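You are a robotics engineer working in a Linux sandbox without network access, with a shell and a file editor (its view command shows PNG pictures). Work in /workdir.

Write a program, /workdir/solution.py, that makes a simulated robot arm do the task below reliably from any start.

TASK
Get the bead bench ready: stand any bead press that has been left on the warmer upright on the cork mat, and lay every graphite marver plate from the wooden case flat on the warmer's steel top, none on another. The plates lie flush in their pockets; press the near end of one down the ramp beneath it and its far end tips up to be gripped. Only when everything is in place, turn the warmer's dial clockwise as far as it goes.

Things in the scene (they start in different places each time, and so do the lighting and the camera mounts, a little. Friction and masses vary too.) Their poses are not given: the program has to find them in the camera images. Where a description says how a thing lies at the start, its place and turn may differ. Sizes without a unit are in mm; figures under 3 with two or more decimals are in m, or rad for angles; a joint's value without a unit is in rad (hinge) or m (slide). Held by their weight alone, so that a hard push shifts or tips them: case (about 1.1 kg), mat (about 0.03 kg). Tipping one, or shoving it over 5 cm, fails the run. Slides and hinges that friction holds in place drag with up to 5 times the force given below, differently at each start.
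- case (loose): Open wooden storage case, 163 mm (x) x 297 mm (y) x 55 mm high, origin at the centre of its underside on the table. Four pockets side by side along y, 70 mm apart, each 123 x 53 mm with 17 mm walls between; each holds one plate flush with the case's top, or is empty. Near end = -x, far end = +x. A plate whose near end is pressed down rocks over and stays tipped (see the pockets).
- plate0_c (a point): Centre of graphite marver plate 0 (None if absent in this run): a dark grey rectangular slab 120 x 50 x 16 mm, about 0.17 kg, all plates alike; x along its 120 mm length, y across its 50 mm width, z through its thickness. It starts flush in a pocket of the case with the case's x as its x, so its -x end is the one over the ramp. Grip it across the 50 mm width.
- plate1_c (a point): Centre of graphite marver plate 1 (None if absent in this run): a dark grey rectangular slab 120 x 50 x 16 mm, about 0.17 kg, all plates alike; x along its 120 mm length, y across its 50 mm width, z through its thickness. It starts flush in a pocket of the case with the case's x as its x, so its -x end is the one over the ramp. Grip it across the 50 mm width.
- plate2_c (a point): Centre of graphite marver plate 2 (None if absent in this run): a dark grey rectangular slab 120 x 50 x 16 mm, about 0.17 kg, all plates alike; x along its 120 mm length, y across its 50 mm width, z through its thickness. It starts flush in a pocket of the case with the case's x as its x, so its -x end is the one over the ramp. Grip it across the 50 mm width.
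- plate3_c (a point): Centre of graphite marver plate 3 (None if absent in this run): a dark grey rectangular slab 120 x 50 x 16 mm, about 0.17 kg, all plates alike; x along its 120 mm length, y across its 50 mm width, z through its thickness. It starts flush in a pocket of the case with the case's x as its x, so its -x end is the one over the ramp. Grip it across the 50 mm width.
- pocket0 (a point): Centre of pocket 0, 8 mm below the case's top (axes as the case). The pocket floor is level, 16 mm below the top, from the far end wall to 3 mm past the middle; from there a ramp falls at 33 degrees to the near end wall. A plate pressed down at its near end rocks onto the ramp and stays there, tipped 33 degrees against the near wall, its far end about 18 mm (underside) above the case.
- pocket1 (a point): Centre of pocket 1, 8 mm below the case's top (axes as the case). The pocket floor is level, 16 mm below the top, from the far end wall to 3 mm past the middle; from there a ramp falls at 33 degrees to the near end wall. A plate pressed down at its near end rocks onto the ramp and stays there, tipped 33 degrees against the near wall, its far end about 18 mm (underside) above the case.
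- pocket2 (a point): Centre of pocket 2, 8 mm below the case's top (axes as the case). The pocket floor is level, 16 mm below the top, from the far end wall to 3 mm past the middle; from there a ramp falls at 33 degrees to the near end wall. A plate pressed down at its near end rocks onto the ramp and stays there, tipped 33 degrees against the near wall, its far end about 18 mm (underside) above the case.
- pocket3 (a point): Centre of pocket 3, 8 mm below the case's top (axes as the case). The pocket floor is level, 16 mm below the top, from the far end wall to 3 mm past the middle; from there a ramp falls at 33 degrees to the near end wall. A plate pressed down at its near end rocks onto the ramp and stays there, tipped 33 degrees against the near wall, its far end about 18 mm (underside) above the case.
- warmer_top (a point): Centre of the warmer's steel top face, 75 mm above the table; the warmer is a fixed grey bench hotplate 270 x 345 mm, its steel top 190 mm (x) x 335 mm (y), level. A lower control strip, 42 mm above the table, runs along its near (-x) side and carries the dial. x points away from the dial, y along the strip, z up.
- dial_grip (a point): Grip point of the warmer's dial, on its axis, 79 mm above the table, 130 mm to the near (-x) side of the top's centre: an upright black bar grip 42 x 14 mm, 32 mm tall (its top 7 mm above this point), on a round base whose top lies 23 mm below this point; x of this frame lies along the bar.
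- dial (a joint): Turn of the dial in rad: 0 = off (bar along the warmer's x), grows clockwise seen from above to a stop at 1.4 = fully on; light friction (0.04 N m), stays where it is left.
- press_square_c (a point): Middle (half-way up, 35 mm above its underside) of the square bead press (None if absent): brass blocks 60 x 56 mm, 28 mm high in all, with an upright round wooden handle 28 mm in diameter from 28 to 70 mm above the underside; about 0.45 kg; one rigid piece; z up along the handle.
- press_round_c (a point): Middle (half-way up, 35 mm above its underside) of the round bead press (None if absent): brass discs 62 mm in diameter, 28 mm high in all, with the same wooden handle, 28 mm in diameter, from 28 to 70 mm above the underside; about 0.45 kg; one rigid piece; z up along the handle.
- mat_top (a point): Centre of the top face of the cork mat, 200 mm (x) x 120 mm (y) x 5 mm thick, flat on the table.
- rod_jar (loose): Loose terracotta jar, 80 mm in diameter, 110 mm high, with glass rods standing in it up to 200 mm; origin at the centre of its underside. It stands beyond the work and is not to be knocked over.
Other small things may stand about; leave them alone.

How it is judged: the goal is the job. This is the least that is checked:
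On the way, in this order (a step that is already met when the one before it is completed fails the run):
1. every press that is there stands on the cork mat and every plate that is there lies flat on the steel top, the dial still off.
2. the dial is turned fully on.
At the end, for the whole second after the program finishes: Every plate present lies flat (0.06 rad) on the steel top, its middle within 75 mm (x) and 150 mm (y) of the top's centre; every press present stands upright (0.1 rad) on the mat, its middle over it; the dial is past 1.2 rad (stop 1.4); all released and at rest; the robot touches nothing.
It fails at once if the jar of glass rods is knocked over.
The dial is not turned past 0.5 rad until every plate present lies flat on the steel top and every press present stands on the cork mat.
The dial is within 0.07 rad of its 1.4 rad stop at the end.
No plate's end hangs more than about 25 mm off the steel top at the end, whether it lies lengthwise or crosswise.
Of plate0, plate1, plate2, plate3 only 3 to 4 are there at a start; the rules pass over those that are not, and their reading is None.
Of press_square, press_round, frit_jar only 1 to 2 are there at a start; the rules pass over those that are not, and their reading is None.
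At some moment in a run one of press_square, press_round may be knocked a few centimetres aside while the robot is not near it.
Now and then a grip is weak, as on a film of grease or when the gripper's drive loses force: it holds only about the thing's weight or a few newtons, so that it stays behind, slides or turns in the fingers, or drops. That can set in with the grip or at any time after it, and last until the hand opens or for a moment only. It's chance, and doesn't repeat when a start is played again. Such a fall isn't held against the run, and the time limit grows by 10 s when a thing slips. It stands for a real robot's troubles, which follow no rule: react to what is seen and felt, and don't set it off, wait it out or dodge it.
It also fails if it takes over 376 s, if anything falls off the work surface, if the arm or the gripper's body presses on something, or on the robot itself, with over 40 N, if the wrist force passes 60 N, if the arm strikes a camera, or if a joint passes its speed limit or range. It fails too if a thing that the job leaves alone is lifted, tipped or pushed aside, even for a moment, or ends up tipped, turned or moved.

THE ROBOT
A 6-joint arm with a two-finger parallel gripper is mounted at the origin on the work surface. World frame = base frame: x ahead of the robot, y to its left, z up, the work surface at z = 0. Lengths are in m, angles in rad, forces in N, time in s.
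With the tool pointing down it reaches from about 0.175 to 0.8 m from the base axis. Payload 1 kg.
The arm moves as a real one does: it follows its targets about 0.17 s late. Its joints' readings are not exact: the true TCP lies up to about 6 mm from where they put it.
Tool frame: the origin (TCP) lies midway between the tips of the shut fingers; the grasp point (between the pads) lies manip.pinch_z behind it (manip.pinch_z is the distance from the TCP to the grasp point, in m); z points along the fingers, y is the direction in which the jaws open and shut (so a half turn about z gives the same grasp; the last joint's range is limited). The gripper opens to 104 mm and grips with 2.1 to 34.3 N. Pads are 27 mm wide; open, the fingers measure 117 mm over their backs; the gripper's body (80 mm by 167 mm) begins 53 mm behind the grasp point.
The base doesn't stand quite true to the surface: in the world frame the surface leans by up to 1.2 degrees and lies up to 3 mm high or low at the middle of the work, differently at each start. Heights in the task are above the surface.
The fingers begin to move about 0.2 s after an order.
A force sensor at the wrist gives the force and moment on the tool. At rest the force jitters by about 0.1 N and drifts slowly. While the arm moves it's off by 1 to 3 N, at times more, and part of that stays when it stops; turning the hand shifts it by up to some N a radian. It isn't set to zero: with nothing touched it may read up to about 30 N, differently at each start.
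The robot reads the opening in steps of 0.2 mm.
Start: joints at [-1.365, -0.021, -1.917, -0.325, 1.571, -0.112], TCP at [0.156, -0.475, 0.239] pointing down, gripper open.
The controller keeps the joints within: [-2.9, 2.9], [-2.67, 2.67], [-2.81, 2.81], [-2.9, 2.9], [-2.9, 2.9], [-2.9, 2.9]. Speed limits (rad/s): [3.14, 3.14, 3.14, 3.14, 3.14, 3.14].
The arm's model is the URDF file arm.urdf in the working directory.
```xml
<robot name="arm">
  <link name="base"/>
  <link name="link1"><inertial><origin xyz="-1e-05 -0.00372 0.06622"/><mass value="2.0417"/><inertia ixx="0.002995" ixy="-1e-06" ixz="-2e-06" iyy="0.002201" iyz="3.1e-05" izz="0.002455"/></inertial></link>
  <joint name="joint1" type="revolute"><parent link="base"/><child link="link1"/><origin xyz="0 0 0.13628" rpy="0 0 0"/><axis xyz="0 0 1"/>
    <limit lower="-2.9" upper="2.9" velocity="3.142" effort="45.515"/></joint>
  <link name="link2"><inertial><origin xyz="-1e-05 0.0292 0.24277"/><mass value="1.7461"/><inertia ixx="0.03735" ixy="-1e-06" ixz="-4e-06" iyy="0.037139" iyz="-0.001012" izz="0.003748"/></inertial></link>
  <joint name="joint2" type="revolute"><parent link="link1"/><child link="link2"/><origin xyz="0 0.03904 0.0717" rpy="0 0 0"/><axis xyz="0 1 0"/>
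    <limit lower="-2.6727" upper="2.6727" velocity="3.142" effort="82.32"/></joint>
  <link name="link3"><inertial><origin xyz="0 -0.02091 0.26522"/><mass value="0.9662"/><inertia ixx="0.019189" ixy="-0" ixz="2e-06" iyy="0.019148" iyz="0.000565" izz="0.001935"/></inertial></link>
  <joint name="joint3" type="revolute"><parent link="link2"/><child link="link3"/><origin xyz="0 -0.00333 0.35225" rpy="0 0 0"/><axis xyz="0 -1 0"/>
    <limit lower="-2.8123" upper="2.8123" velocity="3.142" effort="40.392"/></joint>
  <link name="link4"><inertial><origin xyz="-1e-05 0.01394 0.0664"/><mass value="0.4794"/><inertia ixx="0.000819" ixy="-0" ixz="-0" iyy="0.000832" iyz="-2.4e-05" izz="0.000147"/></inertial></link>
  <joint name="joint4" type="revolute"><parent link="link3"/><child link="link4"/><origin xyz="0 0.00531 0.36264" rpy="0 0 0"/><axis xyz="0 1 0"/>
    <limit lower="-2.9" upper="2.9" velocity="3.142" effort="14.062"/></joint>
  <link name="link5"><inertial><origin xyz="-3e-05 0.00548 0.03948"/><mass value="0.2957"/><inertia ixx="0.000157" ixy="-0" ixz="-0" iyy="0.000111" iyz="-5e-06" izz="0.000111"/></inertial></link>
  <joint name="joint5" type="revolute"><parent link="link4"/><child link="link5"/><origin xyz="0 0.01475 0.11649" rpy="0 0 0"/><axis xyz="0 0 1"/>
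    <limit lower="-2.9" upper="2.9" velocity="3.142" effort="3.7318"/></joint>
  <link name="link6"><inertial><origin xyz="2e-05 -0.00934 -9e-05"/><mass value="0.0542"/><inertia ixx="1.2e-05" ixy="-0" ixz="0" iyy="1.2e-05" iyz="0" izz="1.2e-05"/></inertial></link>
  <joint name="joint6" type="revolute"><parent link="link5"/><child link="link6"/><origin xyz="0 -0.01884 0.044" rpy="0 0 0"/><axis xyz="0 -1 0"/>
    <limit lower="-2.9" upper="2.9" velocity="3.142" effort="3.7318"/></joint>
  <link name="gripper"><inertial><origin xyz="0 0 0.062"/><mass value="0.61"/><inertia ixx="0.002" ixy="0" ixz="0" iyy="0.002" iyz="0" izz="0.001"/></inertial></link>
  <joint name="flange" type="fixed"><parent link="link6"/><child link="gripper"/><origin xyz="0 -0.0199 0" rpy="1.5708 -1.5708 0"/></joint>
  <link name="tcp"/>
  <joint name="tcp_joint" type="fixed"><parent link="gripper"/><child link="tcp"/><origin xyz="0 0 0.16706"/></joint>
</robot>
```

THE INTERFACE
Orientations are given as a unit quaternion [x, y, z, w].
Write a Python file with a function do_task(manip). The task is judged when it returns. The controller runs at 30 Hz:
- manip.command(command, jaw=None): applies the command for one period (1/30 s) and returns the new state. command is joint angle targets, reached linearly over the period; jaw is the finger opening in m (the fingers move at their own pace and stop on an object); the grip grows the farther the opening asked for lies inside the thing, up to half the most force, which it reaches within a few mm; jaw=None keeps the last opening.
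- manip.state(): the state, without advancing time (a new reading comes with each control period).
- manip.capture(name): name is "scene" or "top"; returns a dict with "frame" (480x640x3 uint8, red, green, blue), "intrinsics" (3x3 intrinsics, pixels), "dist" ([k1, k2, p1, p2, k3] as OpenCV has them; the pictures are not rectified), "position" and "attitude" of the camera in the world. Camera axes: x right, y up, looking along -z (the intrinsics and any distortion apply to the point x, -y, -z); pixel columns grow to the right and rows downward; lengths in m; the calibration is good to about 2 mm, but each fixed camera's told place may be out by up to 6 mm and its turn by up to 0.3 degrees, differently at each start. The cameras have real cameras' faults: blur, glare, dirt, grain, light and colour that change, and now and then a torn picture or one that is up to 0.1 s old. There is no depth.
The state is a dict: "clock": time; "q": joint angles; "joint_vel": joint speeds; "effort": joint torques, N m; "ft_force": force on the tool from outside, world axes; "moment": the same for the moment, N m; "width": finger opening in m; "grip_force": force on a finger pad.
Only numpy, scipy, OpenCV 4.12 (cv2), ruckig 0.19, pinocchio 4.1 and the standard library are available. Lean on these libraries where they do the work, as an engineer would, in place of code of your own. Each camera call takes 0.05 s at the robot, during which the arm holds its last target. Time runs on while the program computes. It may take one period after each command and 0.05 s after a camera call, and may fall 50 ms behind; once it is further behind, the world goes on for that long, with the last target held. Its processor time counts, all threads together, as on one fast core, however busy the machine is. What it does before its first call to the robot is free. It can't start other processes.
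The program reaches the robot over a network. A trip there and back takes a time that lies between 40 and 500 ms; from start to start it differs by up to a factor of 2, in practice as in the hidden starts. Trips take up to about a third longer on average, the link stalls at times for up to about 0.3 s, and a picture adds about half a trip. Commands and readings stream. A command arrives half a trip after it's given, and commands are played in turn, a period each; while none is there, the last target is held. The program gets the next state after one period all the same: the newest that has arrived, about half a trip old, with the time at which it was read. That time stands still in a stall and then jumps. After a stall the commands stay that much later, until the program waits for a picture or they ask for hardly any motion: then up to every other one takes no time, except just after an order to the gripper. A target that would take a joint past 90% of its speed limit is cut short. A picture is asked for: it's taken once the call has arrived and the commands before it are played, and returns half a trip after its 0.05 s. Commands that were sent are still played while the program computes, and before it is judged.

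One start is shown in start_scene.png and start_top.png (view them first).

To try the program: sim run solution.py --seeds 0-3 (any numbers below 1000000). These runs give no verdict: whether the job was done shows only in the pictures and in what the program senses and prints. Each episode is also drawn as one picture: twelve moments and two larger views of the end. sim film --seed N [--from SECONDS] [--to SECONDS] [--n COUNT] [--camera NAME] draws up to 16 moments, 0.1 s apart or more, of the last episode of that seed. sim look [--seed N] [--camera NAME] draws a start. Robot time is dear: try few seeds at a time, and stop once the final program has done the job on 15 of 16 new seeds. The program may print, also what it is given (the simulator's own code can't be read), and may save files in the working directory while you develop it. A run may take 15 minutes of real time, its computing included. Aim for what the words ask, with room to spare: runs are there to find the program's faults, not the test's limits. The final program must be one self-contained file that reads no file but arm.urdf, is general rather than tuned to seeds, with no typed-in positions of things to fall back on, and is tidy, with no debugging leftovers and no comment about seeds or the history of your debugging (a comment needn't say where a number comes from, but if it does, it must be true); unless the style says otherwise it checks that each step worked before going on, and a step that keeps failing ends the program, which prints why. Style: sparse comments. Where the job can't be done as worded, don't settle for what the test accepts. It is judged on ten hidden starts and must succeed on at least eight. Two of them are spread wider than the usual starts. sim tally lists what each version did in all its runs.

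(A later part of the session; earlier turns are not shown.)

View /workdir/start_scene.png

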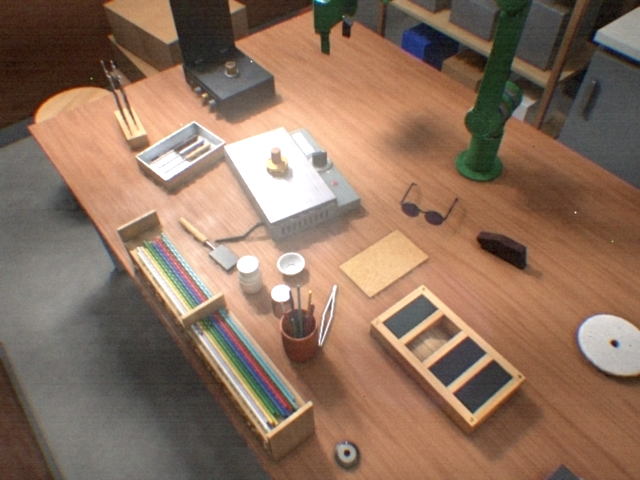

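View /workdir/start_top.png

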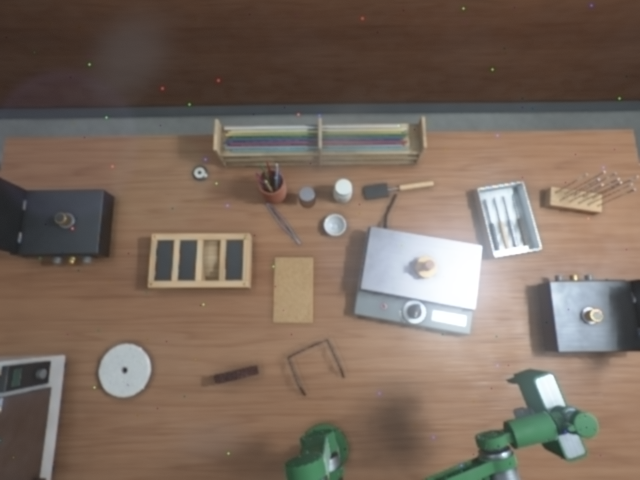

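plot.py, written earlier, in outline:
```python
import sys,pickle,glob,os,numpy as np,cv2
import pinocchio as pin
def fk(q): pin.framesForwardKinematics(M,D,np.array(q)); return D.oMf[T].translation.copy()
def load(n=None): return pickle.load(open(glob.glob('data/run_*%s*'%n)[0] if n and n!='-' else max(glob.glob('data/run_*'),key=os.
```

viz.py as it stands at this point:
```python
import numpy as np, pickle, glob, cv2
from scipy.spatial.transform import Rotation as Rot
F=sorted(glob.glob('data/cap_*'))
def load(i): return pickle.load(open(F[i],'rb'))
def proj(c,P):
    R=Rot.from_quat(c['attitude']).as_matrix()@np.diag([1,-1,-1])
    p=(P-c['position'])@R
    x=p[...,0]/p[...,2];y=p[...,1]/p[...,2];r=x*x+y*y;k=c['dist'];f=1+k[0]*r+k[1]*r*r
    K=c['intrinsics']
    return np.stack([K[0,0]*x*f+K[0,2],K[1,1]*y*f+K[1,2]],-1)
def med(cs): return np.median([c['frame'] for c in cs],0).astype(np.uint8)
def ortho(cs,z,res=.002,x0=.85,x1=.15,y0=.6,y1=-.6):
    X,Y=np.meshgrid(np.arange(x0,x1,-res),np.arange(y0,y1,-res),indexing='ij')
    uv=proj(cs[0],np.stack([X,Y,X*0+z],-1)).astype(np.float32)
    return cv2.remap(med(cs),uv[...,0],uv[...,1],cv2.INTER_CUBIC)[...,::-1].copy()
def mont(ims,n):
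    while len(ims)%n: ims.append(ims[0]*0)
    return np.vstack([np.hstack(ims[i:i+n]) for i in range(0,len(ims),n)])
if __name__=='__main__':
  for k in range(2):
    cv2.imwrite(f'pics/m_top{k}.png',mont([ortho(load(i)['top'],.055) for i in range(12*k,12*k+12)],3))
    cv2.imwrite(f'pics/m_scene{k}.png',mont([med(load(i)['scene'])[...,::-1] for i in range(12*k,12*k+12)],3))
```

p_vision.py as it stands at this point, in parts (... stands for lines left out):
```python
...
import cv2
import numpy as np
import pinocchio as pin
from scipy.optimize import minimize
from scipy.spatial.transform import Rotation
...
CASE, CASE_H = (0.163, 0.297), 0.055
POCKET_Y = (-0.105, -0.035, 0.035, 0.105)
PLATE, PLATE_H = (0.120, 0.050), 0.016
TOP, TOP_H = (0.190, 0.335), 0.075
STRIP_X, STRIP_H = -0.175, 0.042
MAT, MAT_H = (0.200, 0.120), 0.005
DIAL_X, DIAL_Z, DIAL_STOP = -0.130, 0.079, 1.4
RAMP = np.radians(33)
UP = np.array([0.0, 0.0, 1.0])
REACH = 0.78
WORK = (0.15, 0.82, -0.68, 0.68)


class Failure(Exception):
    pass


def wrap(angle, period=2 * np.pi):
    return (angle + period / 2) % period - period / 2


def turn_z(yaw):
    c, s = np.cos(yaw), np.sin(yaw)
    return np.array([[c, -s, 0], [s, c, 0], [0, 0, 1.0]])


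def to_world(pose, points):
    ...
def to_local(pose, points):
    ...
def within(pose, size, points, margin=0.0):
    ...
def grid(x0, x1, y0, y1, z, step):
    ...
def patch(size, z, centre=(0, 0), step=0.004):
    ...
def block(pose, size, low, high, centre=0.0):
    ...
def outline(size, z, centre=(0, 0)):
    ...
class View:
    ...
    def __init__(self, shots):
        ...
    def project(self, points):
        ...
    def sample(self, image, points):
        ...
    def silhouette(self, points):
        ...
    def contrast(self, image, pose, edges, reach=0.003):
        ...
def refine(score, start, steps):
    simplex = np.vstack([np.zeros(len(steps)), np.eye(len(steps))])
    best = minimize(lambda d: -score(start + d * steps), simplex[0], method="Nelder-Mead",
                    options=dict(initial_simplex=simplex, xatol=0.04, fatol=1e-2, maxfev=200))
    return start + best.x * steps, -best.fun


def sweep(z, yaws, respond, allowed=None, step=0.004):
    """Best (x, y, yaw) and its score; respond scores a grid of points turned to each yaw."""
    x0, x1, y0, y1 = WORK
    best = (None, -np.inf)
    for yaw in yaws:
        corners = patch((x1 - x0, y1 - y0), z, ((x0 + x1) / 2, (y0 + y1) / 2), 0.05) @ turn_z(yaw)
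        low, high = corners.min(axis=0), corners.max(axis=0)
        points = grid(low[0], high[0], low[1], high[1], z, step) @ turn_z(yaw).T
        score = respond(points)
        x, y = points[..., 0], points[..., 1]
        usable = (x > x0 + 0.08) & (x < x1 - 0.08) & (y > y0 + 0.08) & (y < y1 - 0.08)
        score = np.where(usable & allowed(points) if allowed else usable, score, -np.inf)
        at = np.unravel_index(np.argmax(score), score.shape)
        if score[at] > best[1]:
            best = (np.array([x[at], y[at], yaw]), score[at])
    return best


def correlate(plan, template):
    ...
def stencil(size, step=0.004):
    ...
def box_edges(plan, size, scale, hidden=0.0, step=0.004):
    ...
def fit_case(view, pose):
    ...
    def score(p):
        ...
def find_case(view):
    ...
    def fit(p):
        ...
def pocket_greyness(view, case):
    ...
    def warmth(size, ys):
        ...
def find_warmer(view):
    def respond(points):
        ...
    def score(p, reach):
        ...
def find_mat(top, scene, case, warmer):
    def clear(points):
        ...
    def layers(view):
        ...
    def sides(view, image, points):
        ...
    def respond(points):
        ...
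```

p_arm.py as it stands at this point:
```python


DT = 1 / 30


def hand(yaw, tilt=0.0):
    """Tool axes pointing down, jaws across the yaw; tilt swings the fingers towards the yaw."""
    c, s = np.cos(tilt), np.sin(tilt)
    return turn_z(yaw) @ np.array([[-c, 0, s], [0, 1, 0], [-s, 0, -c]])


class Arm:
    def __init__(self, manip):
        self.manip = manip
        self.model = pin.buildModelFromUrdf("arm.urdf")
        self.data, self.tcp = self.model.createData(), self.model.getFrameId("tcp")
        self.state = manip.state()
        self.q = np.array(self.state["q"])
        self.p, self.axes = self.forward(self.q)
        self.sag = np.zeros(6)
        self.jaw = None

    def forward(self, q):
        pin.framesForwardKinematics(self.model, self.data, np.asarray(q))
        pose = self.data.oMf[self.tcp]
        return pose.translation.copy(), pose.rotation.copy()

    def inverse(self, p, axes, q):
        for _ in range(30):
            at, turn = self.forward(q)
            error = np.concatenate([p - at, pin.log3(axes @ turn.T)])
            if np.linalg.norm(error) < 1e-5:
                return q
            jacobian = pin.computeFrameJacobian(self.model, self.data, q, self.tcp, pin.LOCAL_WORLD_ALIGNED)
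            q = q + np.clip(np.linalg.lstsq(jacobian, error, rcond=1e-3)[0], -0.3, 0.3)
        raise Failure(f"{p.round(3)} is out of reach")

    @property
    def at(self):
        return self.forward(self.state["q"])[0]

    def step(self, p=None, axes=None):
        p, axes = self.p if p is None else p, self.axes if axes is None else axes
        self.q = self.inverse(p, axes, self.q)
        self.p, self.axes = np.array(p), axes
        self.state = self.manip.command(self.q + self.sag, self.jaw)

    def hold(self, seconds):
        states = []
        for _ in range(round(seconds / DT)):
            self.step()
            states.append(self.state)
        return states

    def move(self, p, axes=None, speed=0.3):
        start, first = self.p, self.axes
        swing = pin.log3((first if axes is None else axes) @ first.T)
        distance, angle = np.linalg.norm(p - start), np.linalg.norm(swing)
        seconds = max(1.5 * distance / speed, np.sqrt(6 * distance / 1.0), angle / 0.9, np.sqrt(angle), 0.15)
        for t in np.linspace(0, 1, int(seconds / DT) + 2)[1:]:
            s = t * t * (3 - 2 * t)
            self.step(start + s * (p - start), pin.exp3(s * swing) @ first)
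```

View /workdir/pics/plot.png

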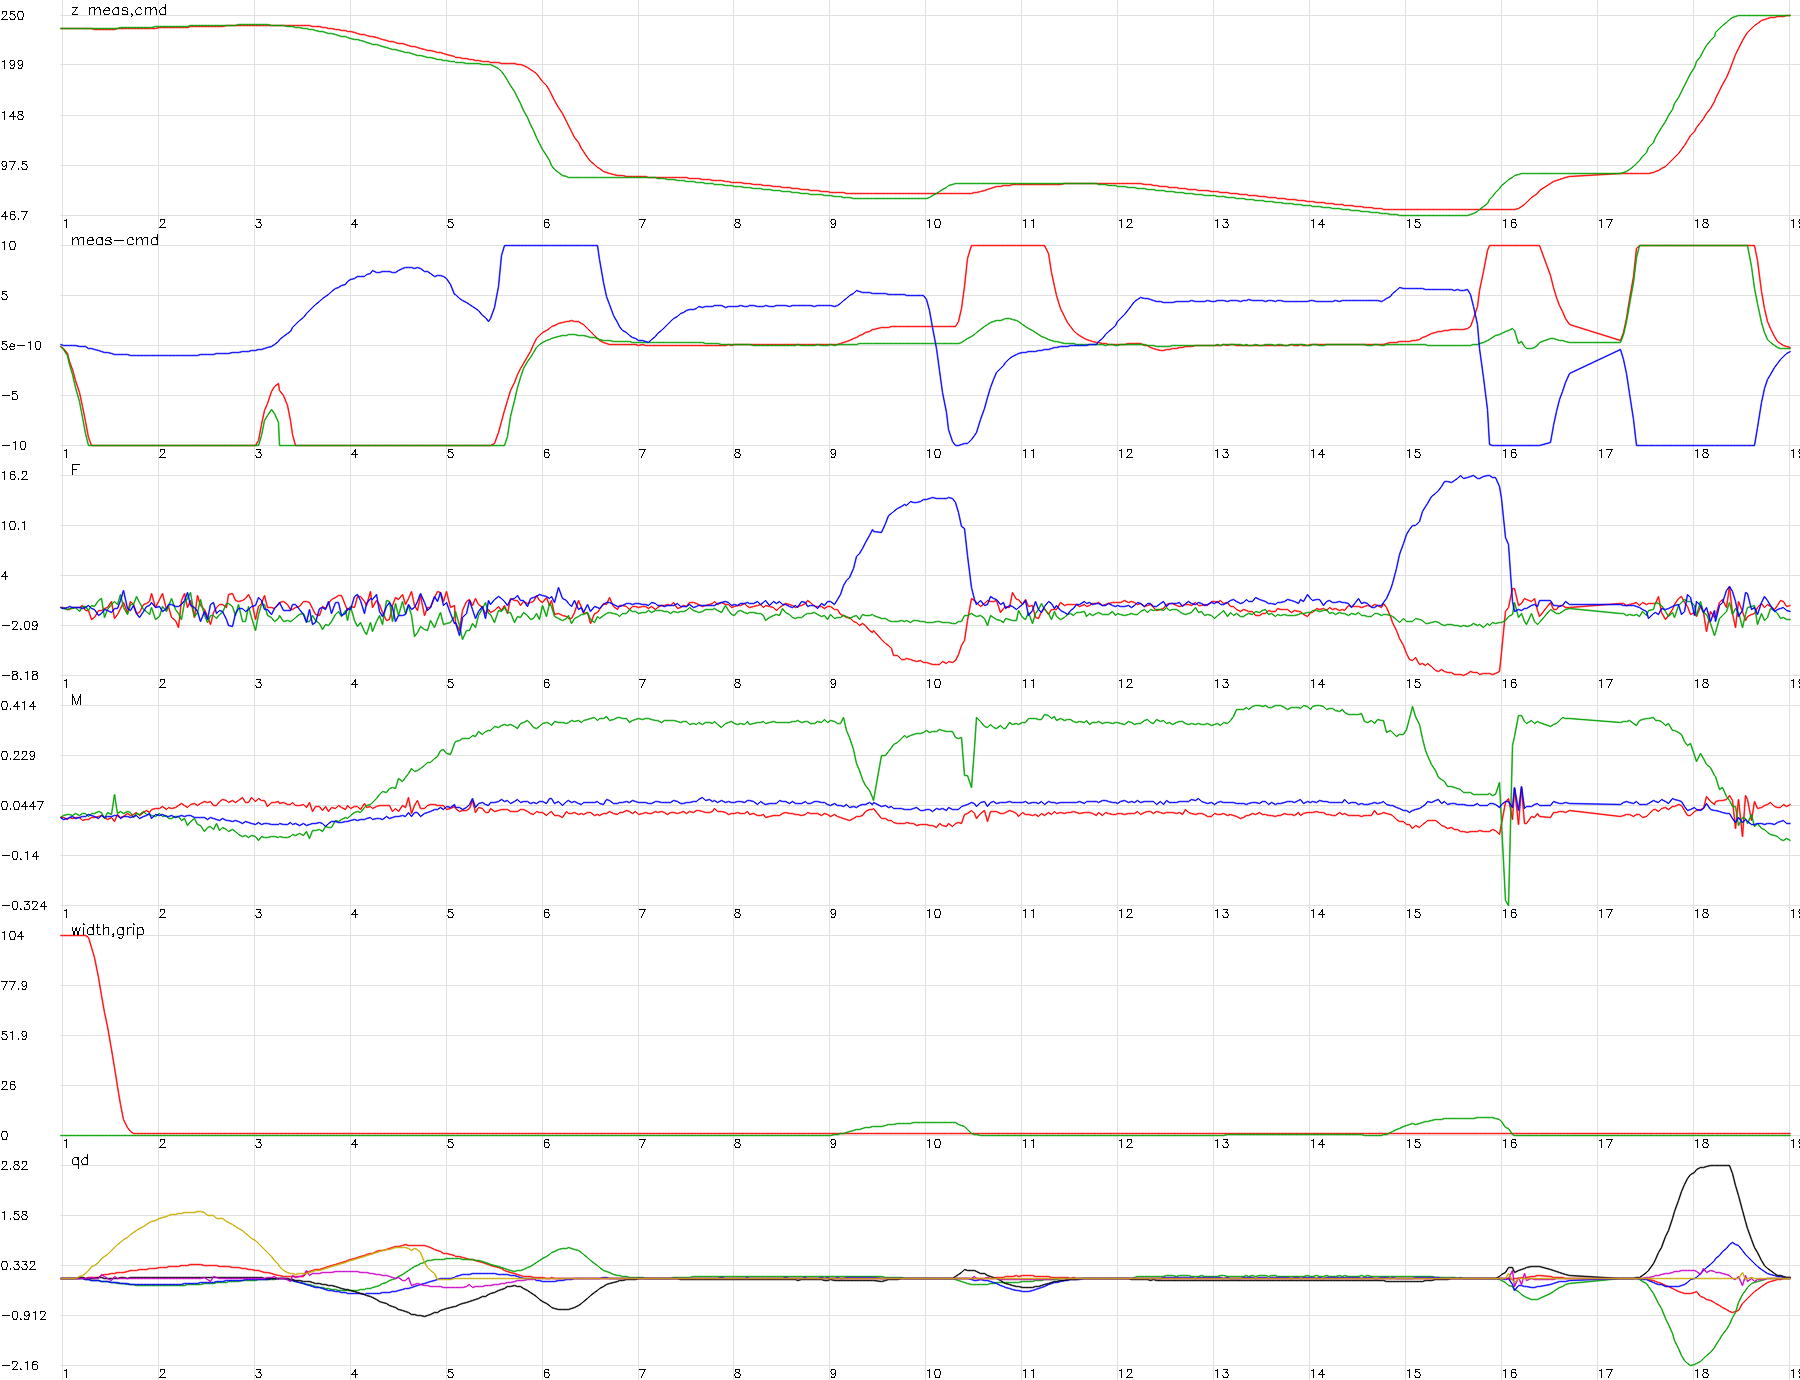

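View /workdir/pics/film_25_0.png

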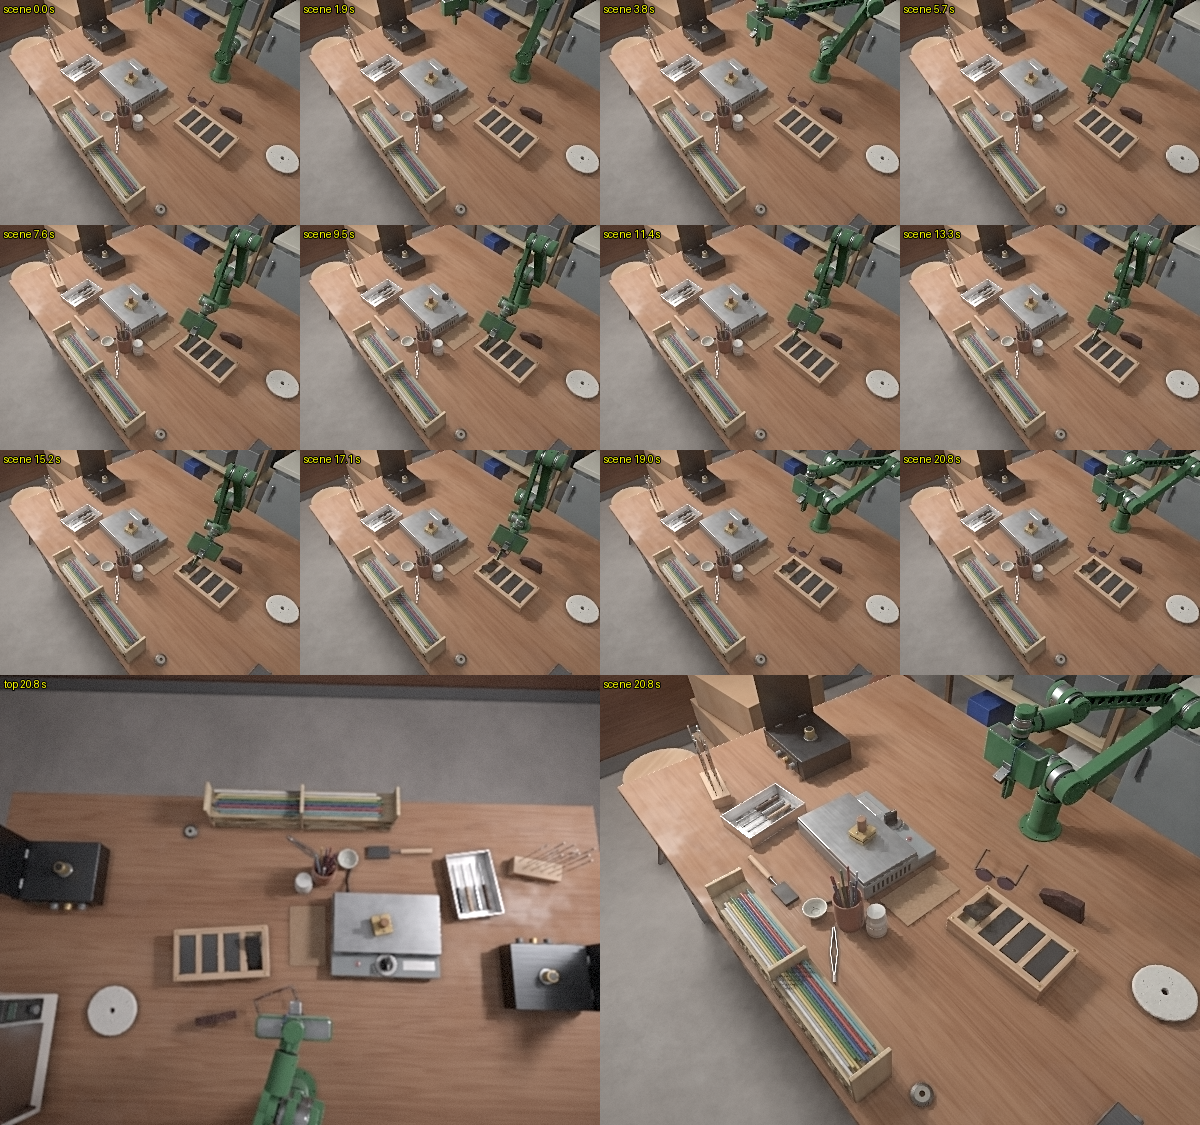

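```bash
cd /workdir; python - <<'E'
s=open('p_vision.py').read()
s=s.replace("def sweep(z, yaws, respond, allowed=None, step=0.004):","def sweep(z, yaws, respond, allowed=None, area=WORK, step=0.004):").replace("x0, x1, y0, y1 = WORK","x0, x1, y0, y1 = area")
s+='''

def around(point, radius):
    return point[0] - radius, point[0] + radius, point[1] - radius, point[1] + radius


def presses_on_warmer(view, warmer):
    cells = grid(-0.12, 0.121, -0.19, 0.191, TOP_H + 0.022, 0.002)
    points = to_world(warmer, cells)
    below = view.position + (points - view.position) * (view.position[2] - TOP_H) / (view.position[2] - cells[0, 0, 2])
    steel = within(warmer, TOP, below, -0.006)
    brass = view.sample(view.warm + view.yellow, points)
    brass = np.where(steel, brass - np.median(brass[steel]), 0).astype(np.float32)
    disc = np.float32(np.linalg.norm(stencil((0.061, 0.061), 0.002), axis=-1) < 0.03)
    cover = cv2.filter2D(np.float32(steel), -1, disc / disc.sum())
    score = cv2.filter2D(np.clip(brass / 0.12, 0, 1), -1, disc / disc.sum()) / np.maximum(cover, 0.7)
    found = []
    while len(found) < 2 and score.max() > 0.45:
        peak = np.unravel_index(np.argmax(score), score.shape)
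        distance = np.linalg.norm(points - points[peak], axis=-1)
        found.append(points[(distance < 0.03) & (score > score[peak] - 0.08)].mean(axis=0)[:2])
        dbg('press',found[-1],score[peak])
        score[distance < 0.058] = 0
    return found


def fit_plate(view, pose, z):
    edges = outline(PLATE, z)
    return refine(lambda p: -np.tanh(view.contrast(view.light, p, edges) / 0.3).mean(),
                  pose, np.array([0.003, 0.003, 0.04]))
'''
open('p_vision.py','w').write(s)
E
cat > p_arm.py <<'E'


def hand(yaw, tilt=0.0):
    """Tool axes pointing down, jaws across the yaw; tilt swings the fingers towards the yaw."""
    c, s = np.cos(tilt), np.sin(tilt)
    return turn_z(yaw) @ np.array([[c, 0, s], [0, -1, 0], [s, 0, -c]])


class Arm:
    def __init__(self, manip):
        self.manip = manip
        self.model = pin.buildModelFromUrdf("arm.urdf")
        self.data, self.tcp = self.model.createData(), self.model.getFrameId("tcp")
        self.state = manip.state()
        self.q = np.array(self.state["q"])
        self.p, self.axes = self.forward(self.q)
        self.jaw = None

    def forward(self, q):
        pin.framesForwardKinematics(self.model, self.data, np.asarray(q))
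        pose = self.data.oMf[self.tcp]
        return pose.translation.copy(), pose.rotation.copy()

    def inverse(self, p, axes, q):
        for _ in range(40):
            at, turn = self.forward(q)
            error = np.concatenate([p - at, pin.log3(axes @ turn.T)])
            if np.linalg.norm(error) < 1e-5:
                if np.all(np.abs(q) < self.model.upperPositionLimit - 0.02):
                    return q
                break
            jacobian = pin.computeFrameJacobian(self.model, self.data, q, self.tcp, pin.LOCAL_WORLD_ALIGNED)
            change = np.linalg.lstsq(jacobian, error, rcond=1e-3)[0]
            q = q + change / max(1, np.abs(change).max() / 0.3)
        raise Setback(f"{p.round(3)} is out of reach")

    def reaches(self, p, axes):
        try:
            q = self.inverse(p, axes, np.array([np.arctan2(p[1], p[0]), 0.3, -1.9, -0.6, np.pi / 2, 0]))
        except Setback:
            return False
        return -2.72 < q[2] < -0.3

    @property
    def at(self):
        return self.forward(self.state["q"])[0]

    @property
    def width(self):
        return self.state["width"]

    @property
    def wrench(self):
        return np.concatenate([self.state["ft_force"], self.state["moment"]])

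    def step(self, p=None, axes=None):
        p, axes = self.p if p is None else p, self.axes if axes is None else axes
        self.q = self.inverse(p, axes, self.q)
        self.p, self.axes = np.array(p), axes
        self.state = self.manip.command(self.q, self.jaw)

    def hold(self, seconds):
        """Stay put for a while; returns the mean wrench."""
        readings, until = [], self.state["clock"] + seconds
        while len(readings) < seconds / DT or self.state["clock"] < until:
            self.step()
            readings.append(self.wrench)
        return np.mean(readings, axis=0)

    def settle(self):
        for _ in range(45):
            if np.abs(self.state["q"] - self.q).max() < 0.004:
                break
            self.step()
        return self.hold(0.2)

    def move(self, p, axes=None, speed=0.35, stop=None):
        """Go in a straight line; False if stop() cut the move short."""
        start, first = self.p, self.axes
        swing = pin.log3((first if axes is None else axes) @ first.T)

        def pose(s):
            return start + s * (p - start), pin.exp3(s * swing) @ first
        joints = [self.q]
        for s in np.linspace(0, 1, 11)[1:]:
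            joints.append(self.inverse(*pose(s), joints[-1]))
        travel, distance = 10 * np.abs(np.diff(joints, axis=0)).max(), np.linalg.norm(p - start)
        seconds = max(1.5 * distance / speed, np.sqrt(5 * distance), travel / 1.1, np.sqrt(travel), 0.15)
        for t in np.linspace(0, 1, int(seconds / DT) + 2)[1:]:
            self.step(*pose(t * t * (3 - 2 * t)))
            if stop and stop():
                return False
        return True

    def feel(self, target, speed=0.012, limit=3.0, zero=None):
        """Creep to the target; returns where a contact stopped the hand, or None."""
        zero = self.settle() if zero is None else zero
        start, distance = self.p, np.linalg.norm(target - self.p)
        direction = (target - start) / max(distance, 1e-9)
        gone = waited = 0
        while waited < 45 and (gone < distance or (target - self.at) @ direction > 0.0015):
            # Commands must not run on while the readings are stalled.
            if gone < distance and (self.p - self.at) @ direction < 0.003 + 0.55 * speed:
                gone, waited = min(gone + speed * DT, distance), 0
            waited += 1
            self.step(start + gone * direction)
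            if (zero - self.wrench)[:3] @ direction > limit:
                contact = self.at
                self.step(self.p - direction * ((self.p - contact) @ direction))
                return contact
        return None

    def set_jaw(self, opening):
        self.jaw = opening
        widths = []
        while len(widths) < 60:
            self.step()
            widths.append((self.state["clock"], self.width))
            recent = [w for t, w in widths if t > widths[-1][0] - 0.2]
            arrived = abs(self.width - opening) < 0.0015
            if arrived or (len(widths) > 20 and len(recent) > 3 and np.ptp(recent) < 0.0005):
                break

    def yield_to(self, zero, directions):
        """One step of giving way to the force felt along the given unit directions."""
        force = np.asarray(directions) @ (self.wrench - zero)[:3]
        return self.p + (force - np.clip(force, -1, 1)) @ directions * 0.0003 * DT

    def grip(self, thickness, slack=0.0):
        """Close gently, centring the hand on a thing that does not give; True if it is held."""
        zero, across = self.settle(), self.axes[:, 1]
        for _ in range(3):
            self.jaw = self.width
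            while self.jaw > thickness - 0.008:
                self.jaw -= 0.03 * DT
                self.step()
                push, gap = (self.wrench - zero)[:3] @ across, self.width - thickness
                if abs(push) > 2 and gap > 0.003:
                    break
            else:
                break
            dbg('recentre',push,gap)
            self.jaw = self.width + 0.002
            self.move(self.p + np.sign(push) * (gap / 2 + slack) * across)
            self.settle()
        self.jaw = 0.0
        for _ in range(24):
            self.step(self.yield_to(zero, [across]))
        dbg('grip',self.width,self.state['grip_force'],self.wrench-zero)
        return self.holds(thickness)

    def holds(self, thickness):
        return abs(self.width - thickness) < 0.006
E
python - <<'E'
s=open('/workdir/p_vision.py').read()
s=s.replace('''class Failure(Exception):
    pass
''','''class Failure(Exception):
    """The job cannot go on."""


class Setback(Exception):
    """A step went wrong and is to be tried again after a fresh look."""
''').replace("REACH =","DT = 1 / 30\nPAD = 0.0135\nTRAVEL_Z = 0.22\nREACH =")
open('/workdir/p_vision.py','w').write(s)
E
cat > p_task.py <<'E'


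class Offsets:
    """Where the arm finds things minus where the camera sees them, learnt along the way."""

    def __init__(self):
        self.samples = []

    def add(self, where, direction, value):
        self.samples.append((np.array(where[:2]), np.array(direction), value))

    def __call__(self, where):
        normal, right = np.eye(3) * 0.2, np.zeros(3)
        for place, direction, value in self.samples:
            weight = 1 / (np.sum((place - where[:2]) ** 2) + 0.04 ** 2)
            normal += weight * np.outer(direction, direction)
            right += weight * value * direction
        return np.linalg.solve(normal, right)


class Bench:
    def __init__(self, manip):
        self.manip, self.arm, self.offset = manip, Arm(manip), Offsets()
        self.top, self.scene = self.view("top"), self.view("scene")
        self.case, self.warmer = find_case(self.top), find_warmer(self.top)
        self.mat = find_mat(self.top, self.scene, self.case, self.warmer)
        dbg(self.case,self.warmer,self.mat)

    def view(self, name):
        return View([self.manip.capture(name) for _ in range(3)])

    def aim(self, pose, local):
        point = to_world(pose, local)
        return point + self.offset(point)

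    def rise(self):
        if self.arm.p[2] < TRAVEL_Z - 0.01:
            self.arm.move(np.append(self.arm.p[:2], TRAVEL_Z))

    def travel(self, point, axes, **options):
        self.rise()
        return self.arm.move(np.append(point[:2], TRAVEL_Z), axes, **options)

    def look(self):
        y = np.clip(self.arm.p[1], -0.2, 0.2)
        self.travel([0.24 - 0.3 * abs(y), y], hand(0))
        self.arm.settle()
        self.top, self.scene = self.view("top"), self.view("scene")

    def move_press(self, xy, floor, spot):
        arm, axes = self.arm, hand(self.mat[2])
        grasp = self.aim([*xy, 0], [0, 0, floor + 0.041])
        arm.jaw = 0.07
        self.travel(grasp, axes)
        arm.move(grasp + 0.045 * UP)
        if arm.feel(grasp, 0.03, 4) is not None:
            raise Setback("the fingers struck the press")
        if not arm.grip(0.028):
            raise Setback("the press was missed")
        z = grasp[2] + 0.022
        arm.move(np.append(arm.p[:2], z))
        dbg('lifted',arm.settle())
        goal = self.aim(self.mat, [spot, 0, MAT_H + 0.041])
        arm.move(np.append(goal[:2], z), speed=0.2)
        arm.move(goal + 0.018 * UP, speed=0.15)
        c = arm.feel(goal - 0.018 * UP)
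        dbg('press down',c-goal,arm.width)
        arm.set_jaw(0.06)

    def take_plate(self, pocket):
        arm, y, yaw = self.arm, POCKET_Y[pocket], self.case[2]
        axes = hand(yaw, RAMP)
        forward, left, _ = turn_z(yaw).T
        normal = np.cos(RAMP) * UP - np.sin(RAMP) * forward
        corner = PAD * abs(axes[2, 0])
        probe = self.aim(self.case, [0.04, y, CASE_H + corner])
        arm.jaw = 0.0
        self.travel(probe, axes)
        margin = 0.007 if self.offset.samples and self.near_known(probe) else 0.018
        arm.move(probe + margin * UP)
        contact = arm.feel(probe - 0.018 * UP)
        if contact is None:
            raise Setback("nothing was felt in the pocket")
        level = contact[2] - corner
        self.offset.add(contact, UP, level - CASE_H)
        arm.move(contact + 0.006 * UP)
        push = np.append(self.aim(self.case, [-0.021, y, 0])[:2], contact[2])
        arm.move(push + 0.004 * UP)
        contact = arm.feel(push - 0.032 * UP, 0.015)
        if contact is None or contact[2] > push[2] - 0.005:
            raise Setback("the plate did not tip")
        face = contact @ normal - PAD * abs(axes[:, 0] @ normal)
        # The tipped plate's upper face meets the level of the case's top 7.7 mm before the pocket's centre.
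        crossing = (level * normal[2] - face) / np.sin(RAMP)
        seen = to_world(self.case, [0, y, 0])
        self.offset.add(contact, forward, crossing + 0.0077 - seen @ forward)
        dbg('level',level-CASE_H,'x',crossing + 0.0077 - seen @ forward)
        z = level + corner + 0.003
        grasp = (crossing + (0.0135 + (z - level) * normal[2]) / np.sin(RAMP)) * forward + (push @ left) * left + z * UP
        arm.move(contact + 0.03 * UP)
        arm.jaw = 0.078
        arm.move(grasp - 0.026 * axes[:, 2])
        if arm.feel(grasp, 0.025, 4) is not None:
            raise Setback("the fingers struck something beside the plate")
        zero=arm.settle()
        if not arm.grip(PLATE[1], 0.001):
            raise Setback("the plate was missed")
        self.offset.add(contact, left, (arm.at - seen) @ left)
        dbg('y',(arm.at - seen) @ left)
        arm.move(arm.p + 0.055 * UP + 0.008 * forward, speed=0.08)
        self.rise()
        dbg('lifted',arm.settle()-zero,arm.width)

    def near_known(self, point):
        return any(d[2] and np.linalg.norm(p - point[:2]) < 0.12 for p, d, _ in self.offset.samples)

    def lay_plate(self, slot):
        arm, axes = self.arm, hand(self.warmer[2])
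        goal = self.aim(self.warmer, [0.043, slot, TOP_H + 0.0025])
        self.travel(goal, axes)
        dbg('hover',arm.settle(),arm.width)
        self.view('scene')
        margin = 0.008 if self.near_known(goal) else 0.02
        contact = arm.feel(goal + margin * UP, 0.045, 4)
        if contact is None:
            contact = arm.feel(goal - 0.02 * UP, limit=5)
        dbg('down',contact-goal,arm.width)
        self.offset.add(contact, UP, contact[2] - TOP_H - 0.0025)
        arm.set_jaw(0.062)
        arm.move(arm.p + 0.03 * UP, speed=0.1)
        self.rise()
        dbg('empty',arm.settle())
        self.look()
        pose, fit = fit_plate(self.top, np.append(to_world(self.warmer, [0, slot, 0])[:2], self.warmer[2]), TOP_H + PLATE_H)
        error = contact - to_world(pose, [0.043, 0, 0])
        dbg('seen',error[:2],pose[2]-self.warmer[2],fit)
        for d in np.eye(3)[:2]:
            self.offset.add(contact, d, error @ d)

    def turn_dial(self):
        arm, yaw = self.arm, self.warmer[2]
        grasp = self.aim(self.warmer, [DIAL_X, 0, DIAL_Z - self.manip.pinch_z])
        arm.jaw = 0.045
        self.travel(grasp, hand(yaw))
        arm.move(grasp + 0.03 * UP)
        if arm.feel(grasp, 0.025, 4) is not None:
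            raise Setback("the fingers struck the dial")
        zero = arm.settle()
        if not arm.grip(0.014):
            raise Setback("the dial was missed")
        for angle in np.arange(0, DIAL_STOP + 0.2, 0.4 * DT):
            arm.step(arm.yield_to(zero, np.eye(3)[:2]), hand(yaw - angle))
        dbg('dial',arm.hold(1)-zero,arm.width,arm.at-grasp)
        arm.set_jaw(0.034)
        self.look()


def do_task(manip):
    bench = Bench(manip)
    for i in range(2):
        found = presses_on_warmer(bench.top, bench.warmer)
        if found:
            bench.move_press(min(found, key=lambda p: np.linalg.norm(p - bench.mat[:2])), TOP_H, (0.03, -0.055)[i])
            bench.look()
    slots = [-0.12, -0.04, 0.04, 0.12]
    for pocket in np.flatnonzero(pocket_greyness(bench.top, bench.case) > 0.6):
        bench.case = fit_case(bench.top, bench.case)
        dbg('case',bench.case)
        bench.take_plate(pocket)
        bench.lay_plate(slots.pop())
    bench.turn_dial()
E
cat > mk.sh <<'E'
cat p_vision.py p_arm.py p_task.py devlog.py > dev.py
E
sh mk.sh; sim run dev.py --seeds 2
```

```text
seed 2: stopped at 28.77 s: the program stopped with an error, or used up its computing time (28.77 s, 1.72 s of it while the program computed)
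  peaks (forces smoothed over 0.04 s; joint_speed as a share of its limit): {'wrist_N': 14.21, 'joint_speed': 0.4}
  printed:
    Traceback (most recent call last):
      File "/workdir/dev.py", line 623, in do_task
        try: _inner(_L)
             ~~~~~~^^^^
      File "/workdir/dev.py", line 596, in do_task
        bench.move_press(min(found, key=lambda p: np.linalg.norm(p - bench.mat[:2])), TOP_H, (0.03, -0.055)[i])
        ~~~~~~~~~~~~~~~~^^^^^^^^^^^^^^^^^^^^^^^^^^^^^^^^^^^^^^^^^^^^^^^^^^^^^^^^^^^^^^^^^^^^^^^^^^^^^^^^^^^^^^^
      File "/workdir/dev.py", line 492, in move_press
        raise Setback("the press was missed")
    program.Setback: the press was missed
    data/run_9899868764.pkl
       0.0 [0.468, 0.2907, -0.1248] [0.5139, -0.268, 0.1509] [0.4904, -0.0387, 0.05]
       0.0 press [0.5056, -0.2196] 1.0
       0.0 press [0.5386, -0.3229] 1.0
      10.7 grip 0.0276 17.1435 [-0.1333, -0.3809, -0.5679, 0.0328, 0.0503, 0.0121]
      11.6 lifted [-0.4963, -2.2624, -7.7728, 0.012, -0.0045, -0.0003]
      16.1 press down [0.0061, -0.0054, 0.0241] 0.0272
      19.5 press [0.5389, -0.3242] 1.0
      19.5 press [0.5843, -0.3035] 0.5328999757766724
      28.7 grip 0.0005 0.0 [-0.2581, -0.5308, 0.1167, 0.011, 0.0001, -0.0027]
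seed 2 drawn, picture: /workdir/pics/film_26_2.png
1 run
```

View /workdir/pics/film_26_2.png

```bash
cd /workdir; python plot.py; cat > shots.py <<'E'
import sys,cv2,numpy as np
from plot import load
from viz import mont
from p_vision import *
def views(n,cam):
    rows,shots,marks=load(n); out=[]; cur=[]
    for t,c,s in shots:
        if c==cam:
            cur.append(s)
            if len(cur)==3: out.append((t,View(cur))); cur=[]
    return out
if __name__=='__main__':
    cam=sys.argv[2] if len(sys.argv)>2 else 'top'
    V=views(sys.argv[1],cam); sel=[int(a) for a in sys.argv[3:]] or range(len(V)); ims=[]
    for i in sel:
        t,v=V[i]
        im=v.sample(v.rgb,grid(.2,.75,-.55,.55,.05,.0012)[::-1,::-1]) if cam=='top' else cv2.resize(v.rgb[80:440,160:600],None,fx=2,fy=2)
        im=im[...,::-1].astype(np.uint8).copy(); cv2.putText(im,'%d t=%.0f'%(i,t),(5,20),0,.7,(0,255,255),2); ims.append(im)
    cv2.imwrite('pics/shots.png',mont(ims,2))
E
python shots.py -
```

View /workdir/pics/plot.png

View /workdir/pics/shots.png

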